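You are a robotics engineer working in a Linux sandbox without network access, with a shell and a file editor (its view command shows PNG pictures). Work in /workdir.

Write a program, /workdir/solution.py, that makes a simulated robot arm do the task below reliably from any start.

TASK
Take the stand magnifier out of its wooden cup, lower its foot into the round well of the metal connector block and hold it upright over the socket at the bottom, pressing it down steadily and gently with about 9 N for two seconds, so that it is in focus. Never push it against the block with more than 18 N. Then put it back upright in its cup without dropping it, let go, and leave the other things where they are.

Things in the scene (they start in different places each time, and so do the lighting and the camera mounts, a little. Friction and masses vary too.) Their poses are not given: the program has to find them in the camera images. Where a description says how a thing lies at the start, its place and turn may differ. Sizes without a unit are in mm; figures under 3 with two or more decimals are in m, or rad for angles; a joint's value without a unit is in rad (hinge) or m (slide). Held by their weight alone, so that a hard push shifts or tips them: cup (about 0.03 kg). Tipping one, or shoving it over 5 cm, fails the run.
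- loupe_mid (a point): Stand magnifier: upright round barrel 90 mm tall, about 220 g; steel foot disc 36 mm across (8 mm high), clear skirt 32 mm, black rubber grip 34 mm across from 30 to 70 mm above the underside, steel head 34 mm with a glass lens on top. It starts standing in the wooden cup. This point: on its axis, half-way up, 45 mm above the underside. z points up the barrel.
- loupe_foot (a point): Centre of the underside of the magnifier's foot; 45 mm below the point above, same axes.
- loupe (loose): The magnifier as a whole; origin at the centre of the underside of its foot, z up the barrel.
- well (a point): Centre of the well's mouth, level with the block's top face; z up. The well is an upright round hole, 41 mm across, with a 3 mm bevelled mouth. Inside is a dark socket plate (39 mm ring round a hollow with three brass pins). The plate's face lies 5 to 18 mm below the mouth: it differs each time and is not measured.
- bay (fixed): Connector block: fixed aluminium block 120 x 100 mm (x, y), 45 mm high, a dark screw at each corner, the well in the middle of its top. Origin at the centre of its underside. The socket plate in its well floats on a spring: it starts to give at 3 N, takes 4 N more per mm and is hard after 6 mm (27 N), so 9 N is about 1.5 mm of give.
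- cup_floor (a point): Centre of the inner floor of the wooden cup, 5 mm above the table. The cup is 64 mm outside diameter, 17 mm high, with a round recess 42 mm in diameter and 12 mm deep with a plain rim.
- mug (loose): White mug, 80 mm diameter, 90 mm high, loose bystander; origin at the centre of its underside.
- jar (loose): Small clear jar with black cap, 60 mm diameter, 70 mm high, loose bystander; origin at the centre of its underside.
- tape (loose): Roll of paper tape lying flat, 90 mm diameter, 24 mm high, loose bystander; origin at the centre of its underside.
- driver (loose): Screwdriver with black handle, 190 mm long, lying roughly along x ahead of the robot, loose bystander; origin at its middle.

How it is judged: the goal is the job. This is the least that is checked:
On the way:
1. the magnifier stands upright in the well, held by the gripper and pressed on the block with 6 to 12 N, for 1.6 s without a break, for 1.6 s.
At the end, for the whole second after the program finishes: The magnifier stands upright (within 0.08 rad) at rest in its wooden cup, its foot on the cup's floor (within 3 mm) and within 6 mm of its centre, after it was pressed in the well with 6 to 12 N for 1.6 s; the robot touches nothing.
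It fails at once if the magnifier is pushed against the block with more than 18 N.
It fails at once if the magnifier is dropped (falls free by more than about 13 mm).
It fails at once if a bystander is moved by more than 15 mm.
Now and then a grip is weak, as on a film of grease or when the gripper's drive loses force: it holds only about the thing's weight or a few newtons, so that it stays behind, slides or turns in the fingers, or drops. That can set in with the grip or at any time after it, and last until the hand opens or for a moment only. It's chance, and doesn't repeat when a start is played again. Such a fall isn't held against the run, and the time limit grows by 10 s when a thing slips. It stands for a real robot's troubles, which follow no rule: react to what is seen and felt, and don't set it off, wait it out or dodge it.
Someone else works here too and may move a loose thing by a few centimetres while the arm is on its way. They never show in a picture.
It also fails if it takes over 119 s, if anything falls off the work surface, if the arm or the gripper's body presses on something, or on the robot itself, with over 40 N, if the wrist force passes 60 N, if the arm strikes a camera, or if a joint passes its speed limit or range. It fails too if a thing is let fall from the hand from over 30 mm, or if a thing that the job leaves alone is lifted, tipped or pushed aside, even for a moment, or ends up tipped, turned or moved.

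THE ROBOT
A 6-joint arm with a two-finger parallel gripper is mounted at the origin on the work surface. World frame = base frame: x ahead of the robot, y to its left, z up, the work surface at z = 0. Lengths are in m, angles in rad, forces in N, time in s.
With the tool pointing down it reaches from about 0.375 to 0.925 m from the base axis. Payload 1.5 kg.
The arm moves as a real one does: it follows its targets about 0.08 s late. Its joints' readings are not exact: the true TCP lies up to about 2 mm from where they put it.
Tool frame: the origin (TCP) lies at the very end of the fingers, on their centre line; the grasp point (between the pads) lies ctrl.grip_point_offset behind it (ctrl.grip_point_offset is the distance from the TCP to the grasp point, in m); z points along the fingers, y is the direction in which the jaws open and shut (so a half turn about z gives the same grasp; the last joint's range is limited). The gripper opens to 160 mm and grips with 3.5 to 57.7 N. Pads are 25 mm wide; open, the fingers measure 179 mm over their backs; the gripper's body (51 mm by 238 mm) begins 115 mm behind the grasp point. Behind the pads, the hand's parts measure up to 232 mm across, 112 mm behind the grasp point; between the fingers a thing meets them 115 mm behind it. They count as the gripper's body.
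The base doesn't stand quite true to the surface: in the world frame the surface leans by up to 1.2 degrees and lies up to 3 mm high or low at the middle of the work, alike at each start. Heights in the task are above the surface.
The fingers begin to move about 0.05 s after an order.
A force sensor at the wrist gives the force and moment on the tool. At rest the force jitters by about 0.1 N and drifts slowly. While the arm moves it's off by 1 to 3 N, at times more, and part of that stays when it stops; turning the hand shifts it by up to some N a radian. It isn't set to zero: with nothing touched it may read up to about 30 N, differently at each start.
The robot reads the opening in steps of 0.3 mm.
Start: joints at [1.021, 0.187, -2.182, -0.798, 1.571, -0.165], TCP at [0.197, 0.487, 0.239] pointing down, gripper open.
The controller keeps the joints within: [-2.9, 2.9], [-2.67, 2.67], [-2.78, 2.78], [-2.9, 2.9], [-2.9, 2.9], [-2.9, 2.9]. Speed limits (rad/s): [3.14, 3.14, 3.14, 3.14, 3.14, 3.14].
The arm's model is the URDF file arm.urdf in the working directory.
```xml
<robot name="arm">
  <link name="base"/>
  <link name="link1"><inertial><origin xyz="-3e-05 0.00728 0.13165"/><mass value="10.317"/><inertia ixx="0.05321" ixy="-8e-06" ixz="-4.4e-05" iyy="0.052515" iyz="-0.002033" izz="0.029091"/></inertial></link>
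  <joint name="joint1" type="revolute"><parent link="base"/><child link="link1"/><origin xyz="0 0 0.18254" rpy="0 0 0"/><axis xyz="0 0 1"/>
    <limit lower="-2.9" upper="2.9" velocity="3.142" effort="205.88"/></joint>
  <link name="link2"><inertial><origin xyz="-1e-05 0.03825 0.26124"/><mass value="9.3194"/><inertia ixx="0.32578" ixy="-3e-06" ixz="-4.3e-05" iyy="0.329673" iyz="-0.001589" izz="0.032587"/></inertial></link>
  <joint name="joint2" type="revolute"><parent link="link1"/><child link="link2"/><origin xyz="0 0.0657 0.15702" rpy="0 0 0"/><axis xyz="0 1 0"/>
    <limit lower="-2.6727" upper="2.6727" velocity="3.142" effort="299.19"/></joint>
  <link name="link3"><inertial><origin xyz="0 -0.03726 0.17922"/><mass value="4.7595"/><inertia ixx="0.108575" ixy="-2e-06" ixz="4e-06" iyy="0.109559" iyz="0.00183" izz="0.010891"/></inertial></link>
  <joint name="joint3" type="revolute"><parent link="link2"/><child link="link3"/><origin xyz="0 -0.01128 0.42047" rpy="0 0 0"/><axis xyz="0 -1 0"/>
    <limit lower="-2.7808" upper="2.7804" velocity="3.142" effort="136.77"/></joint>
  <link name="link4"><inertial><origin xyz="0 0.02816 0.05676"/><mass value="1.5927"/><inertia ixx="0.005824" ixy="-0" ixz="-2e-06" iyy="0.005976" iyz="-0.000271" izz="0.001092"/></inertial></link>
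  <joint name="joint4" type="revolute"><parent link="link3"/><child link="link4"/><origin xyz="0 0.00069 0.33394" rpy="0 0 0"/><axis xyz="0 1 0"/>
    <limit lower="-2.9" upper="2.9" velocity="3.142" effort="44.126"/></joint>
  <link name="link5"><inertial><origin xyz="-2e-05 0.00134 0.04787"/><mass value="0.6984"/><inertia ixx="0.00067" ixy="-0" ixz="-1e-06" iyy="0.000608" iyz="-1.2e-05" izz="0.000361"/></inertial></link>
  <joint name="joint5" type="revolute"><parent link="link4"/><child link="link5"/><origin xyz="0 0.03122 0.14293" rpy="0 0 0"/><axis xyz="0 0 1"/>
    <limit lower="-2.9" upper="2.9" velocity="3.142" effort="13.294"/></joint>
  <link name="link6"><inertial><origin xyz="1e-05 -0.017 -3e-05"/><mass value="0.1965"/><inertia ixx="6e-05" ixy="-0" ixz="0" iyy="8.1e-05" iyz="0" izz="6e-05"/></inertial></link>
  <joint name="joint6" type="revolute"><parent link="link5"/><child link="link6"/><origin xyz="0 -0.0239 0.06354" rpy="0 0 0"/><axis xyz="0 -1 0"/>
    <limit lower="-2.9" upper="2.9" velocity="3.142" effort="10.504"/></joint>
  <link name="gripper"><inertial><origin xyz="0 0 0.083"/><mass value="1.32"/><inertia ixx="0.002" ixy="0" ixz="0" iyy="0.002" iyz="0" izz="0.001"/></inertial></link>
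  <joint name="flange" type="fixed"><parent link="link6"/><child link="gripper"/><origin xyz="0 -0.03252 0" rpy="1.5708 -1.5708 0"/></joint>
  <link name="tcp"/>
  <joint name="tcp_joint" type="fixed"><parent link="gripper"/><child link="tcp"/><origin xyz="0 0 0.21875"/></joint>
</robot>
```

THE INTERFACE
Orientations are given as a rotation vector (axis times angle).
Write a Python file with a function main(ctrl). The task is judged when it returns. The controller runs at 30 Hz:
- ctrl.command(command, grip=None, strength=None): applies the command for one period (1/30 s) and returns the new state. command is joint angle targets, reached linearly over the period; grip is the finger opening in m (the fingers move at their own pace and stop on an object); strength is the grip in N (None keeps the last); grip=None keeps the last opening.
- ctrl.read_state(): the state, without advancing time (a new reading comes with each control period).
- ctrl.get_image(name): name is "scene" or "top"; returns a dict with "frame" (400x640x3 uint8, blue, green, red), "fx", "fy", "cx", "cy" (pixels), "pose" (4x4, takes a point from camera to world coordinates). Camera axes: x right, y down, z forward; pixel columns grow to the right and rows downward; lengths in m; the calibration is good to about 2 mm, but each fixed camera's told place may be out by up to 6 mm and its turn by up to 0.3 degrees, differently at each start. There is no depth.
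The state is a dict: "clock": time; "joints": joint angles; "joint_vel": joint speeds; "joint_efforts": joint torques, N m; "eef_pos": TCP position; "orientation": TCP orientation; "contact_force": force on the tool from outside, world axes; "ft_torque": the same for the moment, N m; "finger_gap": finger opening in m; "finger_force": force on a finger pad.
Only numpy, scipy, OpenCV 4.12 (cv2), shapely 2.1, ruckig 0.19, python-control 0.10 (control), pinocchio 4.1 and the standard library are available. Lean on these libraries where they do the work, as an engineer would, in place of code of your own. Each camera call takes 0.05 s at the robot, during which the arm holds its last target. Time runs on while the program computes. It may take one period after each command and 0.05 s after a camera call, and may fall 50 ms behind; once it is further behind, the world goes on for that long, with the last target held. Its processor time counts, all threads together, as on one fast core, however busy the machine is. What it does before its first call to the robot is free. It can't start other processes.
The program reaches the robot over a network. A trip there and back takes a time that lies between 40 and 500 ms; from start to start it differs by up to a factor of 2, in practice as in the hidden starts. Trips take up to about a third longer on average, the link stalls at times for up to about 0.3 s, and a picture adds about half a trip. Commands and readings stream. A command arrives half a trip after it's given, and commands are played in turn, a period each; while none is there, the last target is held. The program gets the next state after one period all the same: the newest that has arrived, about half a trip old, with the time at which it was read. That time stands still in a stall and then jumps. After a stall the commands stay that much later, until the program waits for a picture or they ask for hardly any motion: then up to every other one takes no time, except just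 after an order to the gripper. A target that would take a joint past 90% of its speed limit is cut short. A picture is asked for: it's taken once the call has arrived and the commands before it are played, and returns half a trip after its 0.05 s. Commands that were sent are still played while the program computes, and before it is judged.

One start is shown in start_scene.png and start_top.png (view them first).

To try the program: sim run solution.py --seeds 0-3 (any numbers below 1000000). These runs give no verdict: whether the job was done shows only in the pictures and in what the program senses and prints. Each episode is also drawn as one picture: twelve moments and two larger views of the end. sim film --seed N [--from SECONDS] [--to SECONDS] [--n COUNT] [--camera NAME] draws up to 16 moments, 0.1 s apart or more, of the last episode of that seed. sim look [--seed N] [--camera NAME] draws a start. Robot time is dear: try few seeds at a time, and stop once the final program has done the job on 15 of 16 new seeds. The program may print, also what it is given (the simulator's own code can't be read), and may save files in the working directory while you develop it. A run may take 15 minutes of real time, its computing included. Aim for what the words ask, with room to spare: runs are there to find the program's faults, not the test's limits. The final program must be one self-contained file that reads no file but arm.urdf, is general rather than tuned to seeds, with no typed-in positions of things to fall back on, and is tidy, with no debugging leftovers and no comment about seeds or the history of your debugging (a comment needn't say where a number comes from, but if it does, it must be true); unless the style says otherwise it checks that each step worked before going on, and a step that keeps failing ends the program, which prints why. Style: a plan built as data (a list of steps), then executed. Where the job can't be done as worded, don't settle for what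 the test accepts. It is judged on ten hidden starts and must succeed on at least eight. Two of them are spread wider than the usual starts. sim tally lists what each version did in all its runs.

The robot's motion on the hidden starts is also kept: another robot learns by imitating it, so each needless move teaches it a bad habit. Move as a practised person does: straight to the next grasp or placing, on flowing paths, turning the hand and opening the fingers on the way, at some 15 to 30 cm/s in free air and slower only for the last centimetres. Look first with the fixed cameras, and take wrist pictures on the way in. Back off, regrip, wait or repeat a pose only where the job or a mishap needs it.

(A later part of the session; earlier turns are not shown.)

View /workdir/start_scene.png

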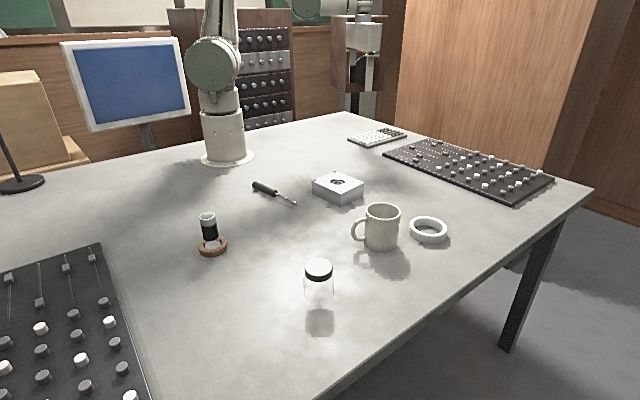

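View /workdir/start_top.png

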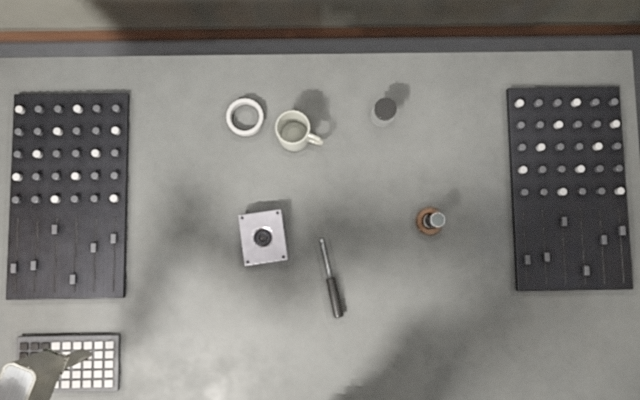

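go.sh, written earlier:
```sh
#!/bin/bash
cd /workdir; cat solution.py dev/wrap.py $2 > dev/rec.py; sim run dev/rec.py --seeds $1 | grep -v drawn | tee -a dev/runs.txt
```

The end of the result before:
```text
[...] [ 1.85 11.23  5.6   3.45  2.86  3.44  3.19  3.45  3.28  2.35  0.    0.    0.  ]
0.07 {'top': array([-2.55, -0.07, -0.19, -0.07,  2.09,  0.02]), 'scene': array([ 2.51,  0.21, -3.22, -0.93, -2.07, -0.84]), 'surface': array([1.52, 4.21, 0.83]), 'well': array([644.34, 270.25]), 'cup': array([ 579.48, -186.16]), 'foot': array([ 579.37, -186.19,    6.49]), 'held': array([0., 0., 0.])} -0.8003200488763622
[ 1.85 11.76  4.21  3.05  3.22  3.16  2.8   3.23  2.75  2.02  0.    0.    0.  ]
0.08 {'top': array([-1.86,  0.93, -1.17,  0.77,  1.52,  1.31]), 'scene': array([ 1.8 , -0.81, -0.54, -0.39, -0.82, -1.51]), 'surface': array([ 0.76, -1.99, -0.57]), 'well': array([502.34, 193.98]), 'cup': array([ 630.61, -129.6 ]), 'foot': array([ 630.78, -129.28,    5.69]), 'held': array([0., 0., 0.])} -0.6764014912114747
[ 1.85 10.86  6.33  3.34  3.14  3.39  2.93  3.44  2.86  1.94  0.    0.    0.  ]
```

```bash
cd /workdir; dev/go.sh 0-3
```

```text
seed 0: ran (36.38 s, 0.06 s of it while the program computed)
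  peaks (forces smoothed over 0.04 s; joint_speed as a share of its limit): {'wrist_N': 8.1, 'joint_speed': 0.22}
  printed:
    pressed with 8.5 N, 19.8 mm down the well
    done
    data/r_217169056.pkl
seed 1: ran (29.32 s, 0.07 s of it while the program computed)
  peaks (forces smoothed over 0.04 s; joint_speed as a share of its limit): {'wrist_N': 7.77, 'joint_speed': 0.28}
  printed:
    pressed with 9.5 N, 8.5 mm down the well
    done
    data/r_217160823.pkl
seed 2: ran (12.36 s, 0.07 s of it while the program computed)
  peaks (forces smoothed over 0.04 s; joint_speed as a share of its limit): {'wrist_N': 2.67, 'joint_speed': 0.2}
  printed:
    carry to the well: the magnifier slipped out of the hand
    data/r_217153808.pkl
seed 3: ran (32.34 s, 0.06 s of it while the program computed)
  peaks (forces smoothed over 0.04 s; joint_speed as a share of its limit): {'wrist_N': 11.91, 'joint_speed': 0.35}
  printed:
    pressed with 9.4 N, 13.0 mm down the well
    done
    data/r_217162803.pkl
4 run
```

```bash
cd /workdir; cat > dev/show.py <<'E'
import pickle,sys,numpy as np
np.set_printoptions(precision=1,suppress=True,linewidth=220)
d=pickle.load(open(sys.argv[1],'rb'));ev={}
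for e in d['ev']: ev.setdefault(e[1],[]).append(e)
st=int(sys.argv[2]) if len(sys.argv)>2 else 0
a=int(sys.argv[3]) if len(sys.argv)>3 else 0; z=int(sys.argv[4]) if len(sys.argv)>4 else 10**6
print(np.round(d['trips'],2).tolist());print(*d['fz'],sep='\n')
L=d['log']
for i in range(len(L)+1):
    for e in ev.get(i,[]): print('##',e[0],i,'t=%.1f'%e[2],e[3][12:]*1000)
    if st and i<len(L) and i%st==0 and a<=i<=z:
        q,g,p,s=L[i];print(i,'%.2f'%s['clock'],p[:3]*1000,(s['eef_pos']-p[:3])*1000,s['contact_force'],'gap %.1f ff %.1f'%(s['finger_gap']*1000,s['finger_force']),s['ft_torque']*100)
E
python dev/show.py data/r_217153808.pkl 3 130; python dev/show.py data/r_217162803.pkl 6 250; ls pics
```

```bash
cd /workdir; sim film --seed 2 --from 7.5 --to 11 --n 16
```

```text
[0.38, 0.39, 0.42, 0.42, 0.39]
('survey', 'top', 'cup_mouth', [6.19, -5.42], True)
('survey', 'top', 'well_mouth', [-0.13, 0.12], True)
('survey', 'scene', 'well_mouth', [-1.34, -1.54], True)
('survey', 'scene', 'middle', [1.25, -0.92], True)
('reach', 'scene', 'middle', [0.1, 0.01], True)
## survey 0 t=0.0 [0. 0. 0. 0. 0. 0. 0. 0. 0. 0. 0. 0. 0.]
## reach 0 t=1.1 [   0.8   -2.    -0.6  502.3  194.   630.6 -129.6  630.8 -129.3    5.7    0.     0.     0. ]
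## grasp 96 t=5.0 [   0.8   -2.2   -0.6  502.3  194.   630.6 -129.5  630.8 -129.2    5.7    0.     0.     0. ]
132 6.23 [ 630.9 -129.1   53.7] [-0.6  0.2  7.5] [ -1.1  -3.8 -13.8] gap 80.1 ff 0.0 [ 17.3 -13.7   3.4]
135 6.33 [ 630.9 -129.1   53.7] [-0.9  0.3  1.3] [ -1.2  -3.6 -14.1] gap 80.1 ff 0.0 [ 17.  -13.7   3.2]
138 6.45 [ 630.9 -129.1   53.7] [-0.3  0.1 -0.4] [ -1.2  -3.6 -13.4] gap 80.1 ff 0.0 [ 17.7 -14.2   2.1]
141 6.54 [ 630.9 -129.1   53.7] [ 0.3 -0.   0.2] [ -0.9  -3.8 -12.9] gap 77.1 ff 0.0 [ 16.5 -18.3   2.8]
144 6.64 [ 630.9 -129.1   53.7] [ 0.1  0.  -0. ] [ -1.5  -3.7 -13.5] gap 62.7 ff 0.0 [ 17.2 -14.6   1.2]
147 6.73 [ 630.9 -129.1   53.7] [ 0.2 -0.   0.2] [ -1.2  -3.7 -13.3] gap 51.8 ff 0.0 [ 18.3 -14.4   2.5]
150 6.83 [ 630.9 -129.1   53.7] [ 0.2 -0.   0.2] [ -1.2  -3.6 -13.2] gap 46.0 ff 0.0 [ 17.3 -14.1   2.3]
153 6.95 [ 630.9 -129.1   53.7] [0.2 0.  0.1] [ -1.2  -3.6 -13.4] gap 40.2 ff 0.0 [ 17.9 -14.6   2.5]
156 7.04 [ 630.9 -129.1   53.7] [ 0.1 -0.2  0.2] [ -1.6  -4.2 -13.1] gap 36.1 ff 0.2 [ 3.8 -5.4  1.1]
## carry to the well 159 t=7.1 [   0.8   -2.2   -0.6  502.3  194.   630.6 -129.5  630.8 -129.2    5.7   -0.1    0.    48. ]
159 7.13 [ 630.9 -129.1   53.7] [ 0.1 -0.2  0.1] [ -1.3  -4.  -13.5] gap 33.1 ff 30.1 [  6.7 -11.4   2.6]
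162 7.24 [ 630.9 -129.1   54.5] [ 0.1 -0.1 -0.6] [ -1.5  -3.8 -13.1] gap 33.1 ff 30.1 [13.  -7.7  2.2]
165 7.34 [ 630.9 -129.1   58. ] [ 0.1 -0.1 -4.2] [ -1.6  -3.8 -13.3] gap 33.4 ff 12.6 [10.1 -8.6  2.3]
168 7.44 [ 630.9 -129.1   66.5] [  0.1  -0.1 -12.7] [ -1.5  -3.8 -13.3] gap 33.4 ff 11.7 [10.  -8.6  2.3]
171 7.53 [ 630.9 -129.1   81.6] [  0.1  -0.1 -27.8] [ -1.3  -3.7 -13.1] gap 33.4 ff 11.7 [ 10.2 -10.3   2.9]
174 7.64 [ 630.9 -129.1  102.7] [  0.   -0.2 -48.9] [ -1.   -3.9 -13.5] gap 33.4 ff 11.7 [  8.1 -18.5   3.8]
177 7.74 [ 630.3 -127.3  125.8] [ -0.1  -1.6 -71.8] [ -1.3  -3.6 -15.3] gap 33.4 ff 11.5 [ 18.5 -14.7   2.3]
180 7.84 [ 627.1 -119.   143.4] [  2.9  -9.8 -85.6] [ -1.6  -4.1 -15.4] gap 33.8 ff 11.7 [ 19.6 -17.7   2.8]
183 7.92 [ 620.2 -101.5  151.8] [  9.7 -27.1 -87.5] [ -1.2  -3.7 -15.1] gap 33.8 ff 11.7 [ 22.3 -17.5   3. ]
186 8.04 [610.7 -77.6 153.6] [ 18.7 -50.9 -70.3] [ -1.3  -2.8 -14.6] gap 33.4 ff 11.7 [ 22.5 -19.2   2.3]
189 8.14 [600.5 -52.  153.7] [ 28.9 -76.5 -48.1] [ -1.2  -3.5 -13.5] gap 10.6 ff 0.0 [ 19.8 -16.    2.7]
192 8.22 [591.  -28.1 153.7] [ 39.2 -99.8 -26.9] [ -1.3  -5.1 -12.5] gap 1.7 ff 0.0 [  8.6 -16.3   3.8]
195 8.34 [584.  -10.6 153.7] [  45.  -108.5   -3.3] [ -0.3  -5.2 -11.1] gap 0.3 ff 0.0 [  3.4 -21.7   2.7]
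198 8.43 [580.7  -2.4 153.7] [  42.7 -101.9    3.8] [  0.2  -5.6 -11.5] gap 0.3 ff 0.0 [  7.  -20.3   2.7]
201 8.53 [580.   -0.6 153.7] [ 30.8 -76.4   3.3] [ -0.1  -3.6 -13.2] gap 0.3 ff 0.0 [ 15.4 -13.8   3.4]
204 8.64 [580.   -0.5 153.7] [ 18.8 -47.9   2.1] [ -0.4  -4.  -13.7] gap 0.3 ff 0.0 [ 20.  -12.2   3.3]
207 8.74 [580.   -0.5 153.7] [  9.5 -24.    2.1] [ -0.7  -2.6 -13.9] gap 0.3 ff 0.0 [26.9 -9.6  2.6]
210 8.83 [580.   -0.5 153.7] [ 3.5 -8.2  2.1] [ -2.2  -2.5 -13. ] gap 0.3 ff 0.0 [31.7 -8.8  3.9]
213 8.93 [580.   -0.5 153.7] [ 0.8 -0.7  1.6] [ -1.5  -2.5 -13.5] gap 0.3 ff 0.0 [ 27.3 -11.    2.1]
216 9.04 [580.   -0.5 153.7] [ 0.6 -0.3  1.3] [ -1.3  -4.  -13.3] gap 0.3 ff 0.0 [ 15.6 -12.5   2.3]
219 9.14 [580.   -0.5 153.7] [ 0.6 -0.1  1. ] [ -1.2  -3.7 -13.5] gap 0.3 ff 0.0 [ 20.6 -13.3   2.4]
222 9.24 [580.   -0.5 153.7] [ 0.5 -0.3  0.6] [ -1.1  -3.9 -13.3] gap 0.3 ff 0.0 [ 16.6 -15.7   2.7]
225 9.35 [580.   -0.5 153.7] [ 0.3 -0.3  0.3] [ -1.1  -3.8 -13.3] gap 0.3 ff 0.0 [ 16.4 -14.1   1.6]
228 9.45 [580.   -0.5 153.7] [ 0.2 -0.2  0.1] [ -1.2  -3.6 -13.3] gap 0.3 ff 0.0 [ 18.8 -14.5   1.9]
231 9.53 [580.   -0.5 153.7] [ 0.1 -0.2  0.1] [ -1.2  -3.9 -13.2] gap 0.3 ff 0.0 [ 17.5 -13.3   2.6]
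## end 233 t=10.9 [   0.8   -2.2   -0.6  502.3  194.   630.6 -129.5  630.8 -129.2    5.7   -0.1    0.    48. ]
[0.41, 0.45, 0.45, 0.43, 0.44, 0.45, 0.47]
('survey', 'top', 'cup_mouth', [-5.94, 4.78], True)
('survey', 'top', 'well_mouth', [0.12, -0.09], True)
('survey', 'scene', 'well_mouth', [1.51, -0.97], True)
('survey', 'scene', 'middle', [-1.07, 0.15], True)
('reach', 'scene', 'middle', [-0.15, 0.04], True)
('carry to the well', 'scene', 'middle', [-0.53, -0.13], True)
('press', 'top', 'cup_mouth', [0.47, 0.16], True)
('carry to the cup', 'scene', 'middle', [0.33, 0.08], True)
('carry to the cup', 'scene', 'cup_mouth', [-0.06, -0.22], True)
('let go', 'scene', 'middle', [0.09, 0.16], True)
## survey 0 t=0.0 [0. 0. 0. 0. 0. 0. 0. 0. 0. 0. 0. 0. 0.]
## reach 0 t=1.2 [   0.3    2.8   -0.   531.6 -151.3  400.4  193.1  400.2  192.8    4.9    0.     0.     0. ]
## grasp 57 t=3.9 [   0.3    3.1    0.   531.5 -151.2  400.3  193.2  400.   192.9    4.9    0.     0.     0. ]
## carry to the well 122 t=6.0 [   0.3    3.1    0.   531.5 -151.2  400.3  193.2  400.   192.9    4.9    0.1   -0.    48. ]
## approach the well 199 t=9.3 [   0.4    3.1    0.7  531.9 -150.3  400.7  194.2  400.5  193.9    5.1    0.     0.1   47.7]
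## insert 244 t=10.8 [   0.4    3.1    0.7  531.9 -150.3  400.7  194.2  400.5  193.9    5.1    0.     0.1   47.7]
252 11.08 [ 531.8 -150.2   95.5] [ 0.2 -0.1  1.1] [ 4.3 -0.7 -2.2] gap 33.1 ff 30.0 [-0.7 -4.3  1.6]
258 11.28 [ 531.8 -150.2   94.9] [ 0.1 -0.   1.6] [ 4.2 -0.8 -2.2] gap 33.1 ff 30.0 [-2.4 -4.1  1.5]
264 11.48 [ 531.8 -150.2   94.5] [-0.   0.   1.4] [ 4.  -0.8 -2.4] gap 33.1 ff 30.0 [-1.1 -4.3  1.6]
270 11.68 [ 531.8 -150.2   93.9] [0.  0.  1.3] [ 4.1 -0.7 -2.3] gap 33.1 ff 30.0 [-0.2 -3.3  1.9]
276 11.86 [ 531.8 -150.2   93.3] [-0.1  0.   1.5] [ 4.1 -0.8 -2.4] gap 33.1 ff 30.0 [-0.8 -2.4  1.8]
282 12.08 [ 531.8 -150.2   92.9] [ 0.1 -0.   1.5] [ 4.2 -0.8 -2.3] gap 33.1 ff 30.0 [-1.6 -4.9  1. ]
288 12.28 [ 531.8 -150.2   92.3] [-0.   0.   1.4] [ 4.2 -0.8 -2.2] gap 33.1 ff 30.0 [-2.  -3.9  1.6]
294 12.48 [ 531.8 -150.2   91.7] [-0.   0.   1.4] [ 4.2 -0.8 -2.3] gap 33.1 ff 30.0 [-0.3 -3.8  1.9]
300 12.68 [ 531.8 -150.2   91.3] [ 0.  -0.   1.5] [ 4.3 -0.7 -2.3] gap 33.1 ff 30.0 [-0.6 -4.3  1.2]
306 12.87 [ 531.8 -150.2   90.7] [ 0.  -0.   1.5] [ 4.1 -0.7 -2.2] gap 33.1 ff 30.0 [-0.7 -3.5  1.9]
312 13.08 [ 531.8 -150.2   90.1] [-0.  -0.   1.4] [ 4.2 -0.8 -2.3] gap 33.1 ff 30.0 [-2.  -3.7  2. ]
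318 13.28 [ 531.8 -150.2   89.6] [ 0.1 -0.   1.5] [ 4.1 -1.  -2.2] gap 33.1 ff 30.0 [-1.5 -4.6  2.8]
324 13.48 [ 531.8 -150.2   89.1] [ 0.  -0.   1.4] [ 4.3 -0.8 -2.2] gap 33.1 ff 30.0 [-1.7 -3.2  1.8]
330 13.69 [ 531.8 -150.2   88.5] [ 0.  -0.   1.4] [ 4.2 -0.7 -2.2] gap 33.1 ff 30.0 [-1.2 -3.5  1.8]
336 13.89 [ 531.8 -150.2   87.9] [ 0.  -0.   1.5] [ 4.3 -0.8 -2.2] gap 33.1 ff 30.0 [-1.3 -4.8  1.7]
342 14.07 [ 531.8 -150.2   87.5] [-0.  -0.   1.4] [ 4.  -0.6 -2.1] gap 33.1 ff 30.0 [-1.5 -5.2  2.1]
348 14.28 [ 531.8 -150.2   86.9] [ 0.  -0.   1.3] [ 4.3 -0.6 -2.2] gap 33.1 ff 30.0 [-1.3 -3.5  1.8]
354 14.48 [ 531.8 -150.2   85.9] [-0.  -0.   1.8] [ 4.3 -0.7 -2.3] gap 33.1 ff 30.0 [-2.  -3.9  2.5]
360 14.66 [ 531.8 -150.2   85. ] [ 0.  -0.   2.4] [ 4.1 -0.7 -2.2] gap 33.1 ff 30.0 [-0.7 -4.   1.8]
366 14.87 [ 531.8 -150.2   84.2] [ 0.1 -0.   2.5] [ 4.1 -0.8 -2.2] gap 33.1 ff 30.0 [-0.3 -4.8  1.9]
372 15.09 [ 531.8 -150.2   83.3] [ 0.  -0.   2.3] [ 4.1 -0.9 -2.3] gap 33.1 ff 30.0 [-1.7 -4.7  1.9]
378 15.28 [ 531.8 -150.2   82.3] [-0.  -0.   2.3] [ 4.1 -0.9 -2.2] gap 33.1 ff 30.0 [-0.9 -4.4  2. ]
384 15.47 [ 531.8 -150.2   81.5] [ 0.  -0.   2.5] [ 4.2 -0.8 -2.1] gap 33.1 ff 30.0 [-1.5 -4.7  3.8]
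390 15.69 [ 531.8 -150.2   80.7] [-0.   0.   2.3] [ 4.5 -0.7 -2.1] gap 33.1 ff 30.0 [-1.2 -5.   2.6]
396 15.87 [ 531.8 -150.2   79.7] [ 0.  -0.   2.4] [ 4.5 -0.8 -2.2] gap 33.1 ff 30.0 [-0.9 -4.6  2.1]
402 16.08 [ 531.8 -150.2   79. ] [ 0.4 -0.2  2.6] [ 3.9 -0.5 -0.3] gap 33.1 ff 30.0 [3.3 5.5 2. ]
408 16.27 [ 531.8 -150.2   79. ] [ 0.7 -0.3  2.1] [ 3.6 -0.4  2.8] gap 33.1 ff 30.0 [ 4.2 17.4  2. ]
414 16.47 [ 531.8 -150.2   79. ] [ 0.9 -0.4  1.2] [ 2.8 -0.2  6. ] gap 33.1 ff 30.0 [12.  34.4  0.9]
420 16.68 [ 531.8 -150.2   79. ] [ 0.9 -0.4  0.9] [2.3 0.  7. ] gap 33.1 ff 30.0 [16.  45.5  1.4]
## press 425 t=16.8 [   0.4    3.1    0.7  531.9 -150.3  400.7  194.2  400.5  193.9    5.1    0.     0.1   47.7]
426 17.60 [ 531.8 -150.2   79. ] [ 0.9 -0.4  0.9] [2.4 0.1 7.1] gap 33.1 ff 30.0 [16.4 45.8  1.2]
432 17.81 [ 531.8 -150.2   79. ] [ 0.9 -0.4  0.9] [2.3 0.1 7. ] gap 33.1 ff 30.0 [16.1 45.6  1.7]
438 17.98 [ 531.8 -150.2   79. ] [ 0.9 -0.4  0.9] [2.3 0.  7.1] gap 33.1 ff 30.0 [16.  45.6  1. ]
444 18.20 [ 531.8 -150.2   79. ] [ 0.9 -0.4  0.9] [2.3 0.1 7.2] gap 33.1 ff 30.0 [16.7 45.1  0.5]
450 18.40 [ 531.8 -150.2   79. ] [ 0.9 -0.4  0.9] [2.3 0.1 7.1] gap 33.1 ff 30.0 [15.3 45.9  0.9]
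456 18.61 [ 531.8 -150.2   79. ] [ 0.9 -0.4  0.9] [2.3 0.  7.1] gap 33.1 ff 30.0 [15.8 45.6  1. ]
462 18.81 [ 531.8 -150.2   79. ] [ 0.9 -0.4  0.9] [2.4 0.1 7.1] gap 33.1 ff 30.0 [16.2 45.4  2.1]
468 19.00 [ 531.8 -150.2   79. ] [ 0.9 -0.4  0.9] [2.5 0.1 7.1] gap 33.1 ff 30.0 [16.8 45.8  0.6]
## carry to the cup 470 t=19.0 [   0.4    3.1    0.7  532.  -150.3  400.5  193.1  400.6  193.7    5.1    0.1    0.1   47.7]
474 19.22 [ 531.8 -150.2   80.6] [ 0.9 -0.4 -0.6] [2.3 0.1 7.1] gap 33.1 ff 30.0 [16.3 45.7  1. ]
480 19.41 [ 531.8 -150.2   96.1] [  1.   -0.4 -16.2] [2.4 0.1 7.1] gap 33.1 ff 30.0 [15.6 45.3  1.6]
486 19.61 [ 530.2 -146.6  132.4] [  2.5  -4.1 -52.5] [2.3 0.1 7.2] gap 33.1 ff 30.0 [15.7 44.8  1.4]
492 19.81 [ 517.9 -114.9  152.1] [ 13.2 -35.  -70.3] [ 5.9 -1.7 -2. ] gap 33.1 ff 30.0 [ -7.6 -14.9   0.6]
498 20.00 [498.4 -63.7 152.9] [ 30.2 -84.9 -51. ] [ 4.1 -0.7 -3.4] gap 33.1 ff 30.0 [-3.8 -6.1  0.8]
504 20.20 [478.5 -11.8 152.9] [  49.8 -130.4  -10.6] [ 4.9 -2.6 -1.5] gap 33.1 ff 30.0 [-19.6 -12.6   1.3]
510 20.39 [458.7  40.1 152.8] [  54.7 -143.9    1.4] [ 3.8 -1.9 -2.5] gap 33.1 ff 30.0 [-5.3 -3.   1.7]
516 20.62 [438.8  92.  152.8] [  50.8 -136.4   -0.2] [ 4.5 -0.8 -2.3] gap 33.1 ff 30.0 [-1.9 -5.2  2.6]
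522 20.82 [419.5 142.4 152.1] [  50.5 -135.     0.8] [ 4.2 -1.3 -2.4] gap 33.1 ff 30.0 [-1.3 -3.9  2.4]
528 21.02 [407.7 173.4 142.2] [  42.5 -114.2   10.8] [ 3.8 -0.3 -3. ] gap 33.1 ff 30.0 [-2.2 -4.8  1.4]
534 21.20 [403.5 184.9 123.3] [ 28.7 -78.2  29.8] [ 5.3 -0.5 -2.3] gap 33.1 ff 30.0 [-1.6 -3.9  2.3]
540 21.40 [400.9 192.  109.2] [ 13.9 -37.4  43.1] [ 3.3  1.1 -0.6] gap 33.1 ff 30.0 [14.5  2.2  1.9]
546 21.61 [400.4 193.3 106.8] [  5.9 -14.3  31.8] [ 3.9 -0.2 -1.7] gap 33.1 ff 30.0 [ 3.6 -1.5  1.9]
## approach the cup 550 t=22.4 [   0.7    2.3    0.8  532.2 -150.7  400.8  192.4  400.9  192.9    5.5    1.    -0.1   47.4]
552 22.52 [400.4 193.3 106.4] [ 0.2 -0.   0.7] [ 4.4 -0.9 -2. ] gap 33.1 ff 30.0 [-1.7 -3.1  1.8]
558 22.72 [400.3 193.2  97.6] [0.2 0.1 9.2] [ 4.3 -0.8 -2.1] gap 33.1 ff 30.0 [-1.5 -3.7  1.2]
564 22.93 [400.  192.9  79.2] [ 0.5  0.3 27.6] [ 4.4 -0.8 -2.2] gap 33.1 ff 30.0 [ 0.  -3.3  2.3]
570 23.13 [399.9 192.9  71.1] [ 1.1  0.6 34.3] [ 4.3 -0.8 -1.6] gap 33.1 ff 30.0 [-2.1 -2.5  2.2]
576 23.31 [399.9 192.9  69.1] [ 0.6  0.4 25.1] [ 4.7 -1.2 -2.9] gap 33.1 ff 30.0 [-5.6  2.6  1.7]
582 23.52 [399.9 192.9  68.4] [-0.8  0.1  6.5] [ 4.  -0.5 -3.1] gap 33.1 ff 30.0 [ 3.5 -0.6  1.2]
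588 23.74 [399.9 192.9  68.4] [0.2 0.3 1.8] [ 4.4 -0.5 -2.1] gap 33.1 ff 30.0 [-0.3 -4.5  1.6]
594 23.92 [399.9 192.9  68.4] [0.4 0.4 0.9] [ 4.2 -0.5 -2. ] gap 33.1 ff 30.0 [-0.9 -2.9  1.4]
## set down 596 t=23.9 [   0.7    2.3    0.8  532.2 -150.7  400.8  192.4  400.9  192.9    5.5    1.    -0.1   47.4]
600 24.13 [399.9 192.9  67.6] [0.1 0.3 1. ] [ 4.2 -0.7 -2.1] gap 33.1 ff 30.0 [-0.8 -4.5  1.8]
606 24.34 [399.9 192.9  66.6] [0.1 0.1 1.9] [ 4.3 -0.6 -2.2] gap 33.1 ff 30.0 [-1.4 -4.   2.1]
612 24.54 [399.9 192.9  65.9] [0.1 0.1 2.5] [ 4.2 -0.6 -2. ] gap 33.1 ff 30.0 [-0.7 -3.8  1.4]
618 24.73 [399.9 192.9  65. ] [ 0.  -0.   2.3] [ 4.3 -0.8 -2.1] gap 33.1 ff 30.0 [-1.5 -4.3  1.7]
624 24.92 [399.9 192.9  64. ] [-0.  -0.   2.3] [ 4.2 -0.7 -2.1] gap 33.1 ff 30.0 [-0.9 -3.   2. ]
630 25.11 [399.9 192.9  63.1] [-0.  -0.   2.5] [ 4.3 -0.4 -2.1] gap 33.1 ff 30.0 [-0.8 -3.8  2.6]
636 25.31 [399.9 192.9  62.3] [ 0.  -0.   2.4] [ 4.2 -0.8 -2.1] gap 33.1 ff 30.0 [-2.  -4.1  2.5]
642 25.52 [399.9 192.9  61.3] [0.  0.  2.3] [ 4.4 -0.7 -2.2] gap 33.1 ff 30.0 [-0.7 -3.8  2.6]
648 25.74 [399.9 192.9  60.3] [0.  0.  2.5] [ 4.2 -0.6 -2.1] gap 33.1 ff 30.0 [-0.3 -3.5  2.4]
654 25.93 [399.9 192.9  59.6] [0.  0.  2.4] [ 4.4 -0.8 -2.1] gap 33.1 ff 30.0 [-0.2 -3.6  2.1]
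660 26.12 [399.9 192.9  58.6] [-0.  -0.   2.4] [ 4.3 -0.6 -2.2] gap 33.1 ff 30.0 [ 0.1 -4.2  1.8]
666 26.32 [399.9 192.9  57.7] [-0.1 -0.   2.4] [ 4.3 -0.7 -2.4] gap 33.1 ff 30.0 [-1.4 -2.4  2. ]
672 26.53 [399.9 192.9  56.9] [-0.   0.   2.4] [ 4.4 -0.5 -2.2] gap 33.1 ff 30.0 [-0.1 -5.1  1.6]
678 26.71 [399.9 192.9  56.1] [-0.1 -0.   2.4] [ 4.4 -0.7 -2.1] gap 33.1 ff 30.0 [-1.4 -3.7  2.2]
684 26.93 [399.9 192.9  55.9] [-0.1 -0.   1.5] [ 4.4 -0.7 -2.2] gap 33.1 ff 30.0 [-0.8 -4.2  1.2]
690 27.13 [399.9 192.9  55.3] [-0.1 -0.   1.4] [ 4.2 -0.8 -2.2] gap 33.1 ff 30.0 [-0.8 -3.9  2.3]
696 27.33 [399.9 192.9  54.7] [-0.2 -0.1  1.1] [ 4.3 -0.8 -2.4] gap 33.1 ff 30.0 [-1.9 -3.8  2.7]
702 27.53 [399.9 192.9  54.2] [-0.1 -0.   1.5] [ 4.2 -0.8 -2.3] gap 33.1 ff 30.0 [-0.4 -4.6  2.3]
708 27.74 [399.9 192.9  53.6] [-0.2 -0.   1.4] [ 4.4 -0.9 -2.4] gap 33.1 ff 30.0 [-1.9 -3.8  1.3]
714 27.93 [399.9 192.9  53. ] [-0.2 -0.1  1.4] [ 4.4 -1.  -2.4] gap 33.1 ff 30.0 [-1.  -3.1  1.9]
720 28.12 [399.9 192.9  52.4] [0.  0.  1.6] [ 4.3 -1.  -2.3] gap 33.1 ff 30.0 [-2.2 -5.   1.4]
726 28.32 [399.9 192.9  51.9] [0.  0.  1.5] [ 4.4 -0.9 -2.3] gap 33.1 ff 30.0 [-1.3 -4.9  1.9]
732 28.54 [399.9 192.9  52.1] [0.6 0.1 1.2] [ 3.2 -1.1  3.3] gap 33.1 ff 30.0 [-17.   34.6   1.4]
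## let go 737 t=28.7 [   0.7    2.3    0.8  532.2 -150.7  400.8  192.4  400.9  192.9    5.5    1.    -0.1   47.4]
738 28.73 [399.9 192.9  53.1] [1.  0.2 0.1] [ 2.2 -1.2  7.8] gap 33.1 ff 30.0 [-27.7  60.3   0.2]
744 28.93 [399.9 192.9  53.1] [1.6 0.3 0.1] [ 1.5 -1.5 11.6] gap 33.1 ff 30.0 [-37.2  82.9   0.9]
750 29.13 [399.9 192.8  56. ] [ 1.4  0.3 -2.7] [ 5.  -0.6  2.5] gap 33.1 ff 30.0 [ -1.5 -20.7   3.5]
756 29.32 [400.1 192.8  72.6] [  0.1   0.2 -19.7] [ 4.3 -0.7  0.4] gap 44.3 ff 0.0 [-0.7 -7.1  0.7]
762 29.53 [400.3 192.6  95.8] [ -0.2   0.3 -42.7] [ 4.2 -0.7  0.2] gap 59.3 ff 0.0 [-1.2 -5.2  1.9]
768 29.74 [400.6 192.5 118.2] [ -1.5   0.1 -59.3] [ 4.4 -0.6 -0.9] gap 60.0 ff 0.0 [-1.2 -4.9  2.7]
774 29.93 [400.7 192.4 129.8] [ -1.9   0.  -50.9] [ 4.7 -1.   0.3] gap 60.0 ff 0.0 [-0.6 -3.3  2. ]
## end 779 t=30.8 [   0.7    2.     0.8  532.2 -150.7  400.8  192.4  401.   192.4    5.4    1.1   -0.1   47.4]
film_4_0.png
film_4_1.png
film_4_2.png
film_4_3.png
film_5_3.png
film_9_0.png
film_9_1.png
film_9_2.png
film_9_3.png
look_1.png
look_2.png
look_3.png
z.png
zs.png
zt.png
```

```text
picture: /workdir/pics/part_0_2.png
```

View /workdir/pics/part_0_2.png

View /workdir/pics/film_9_0.png

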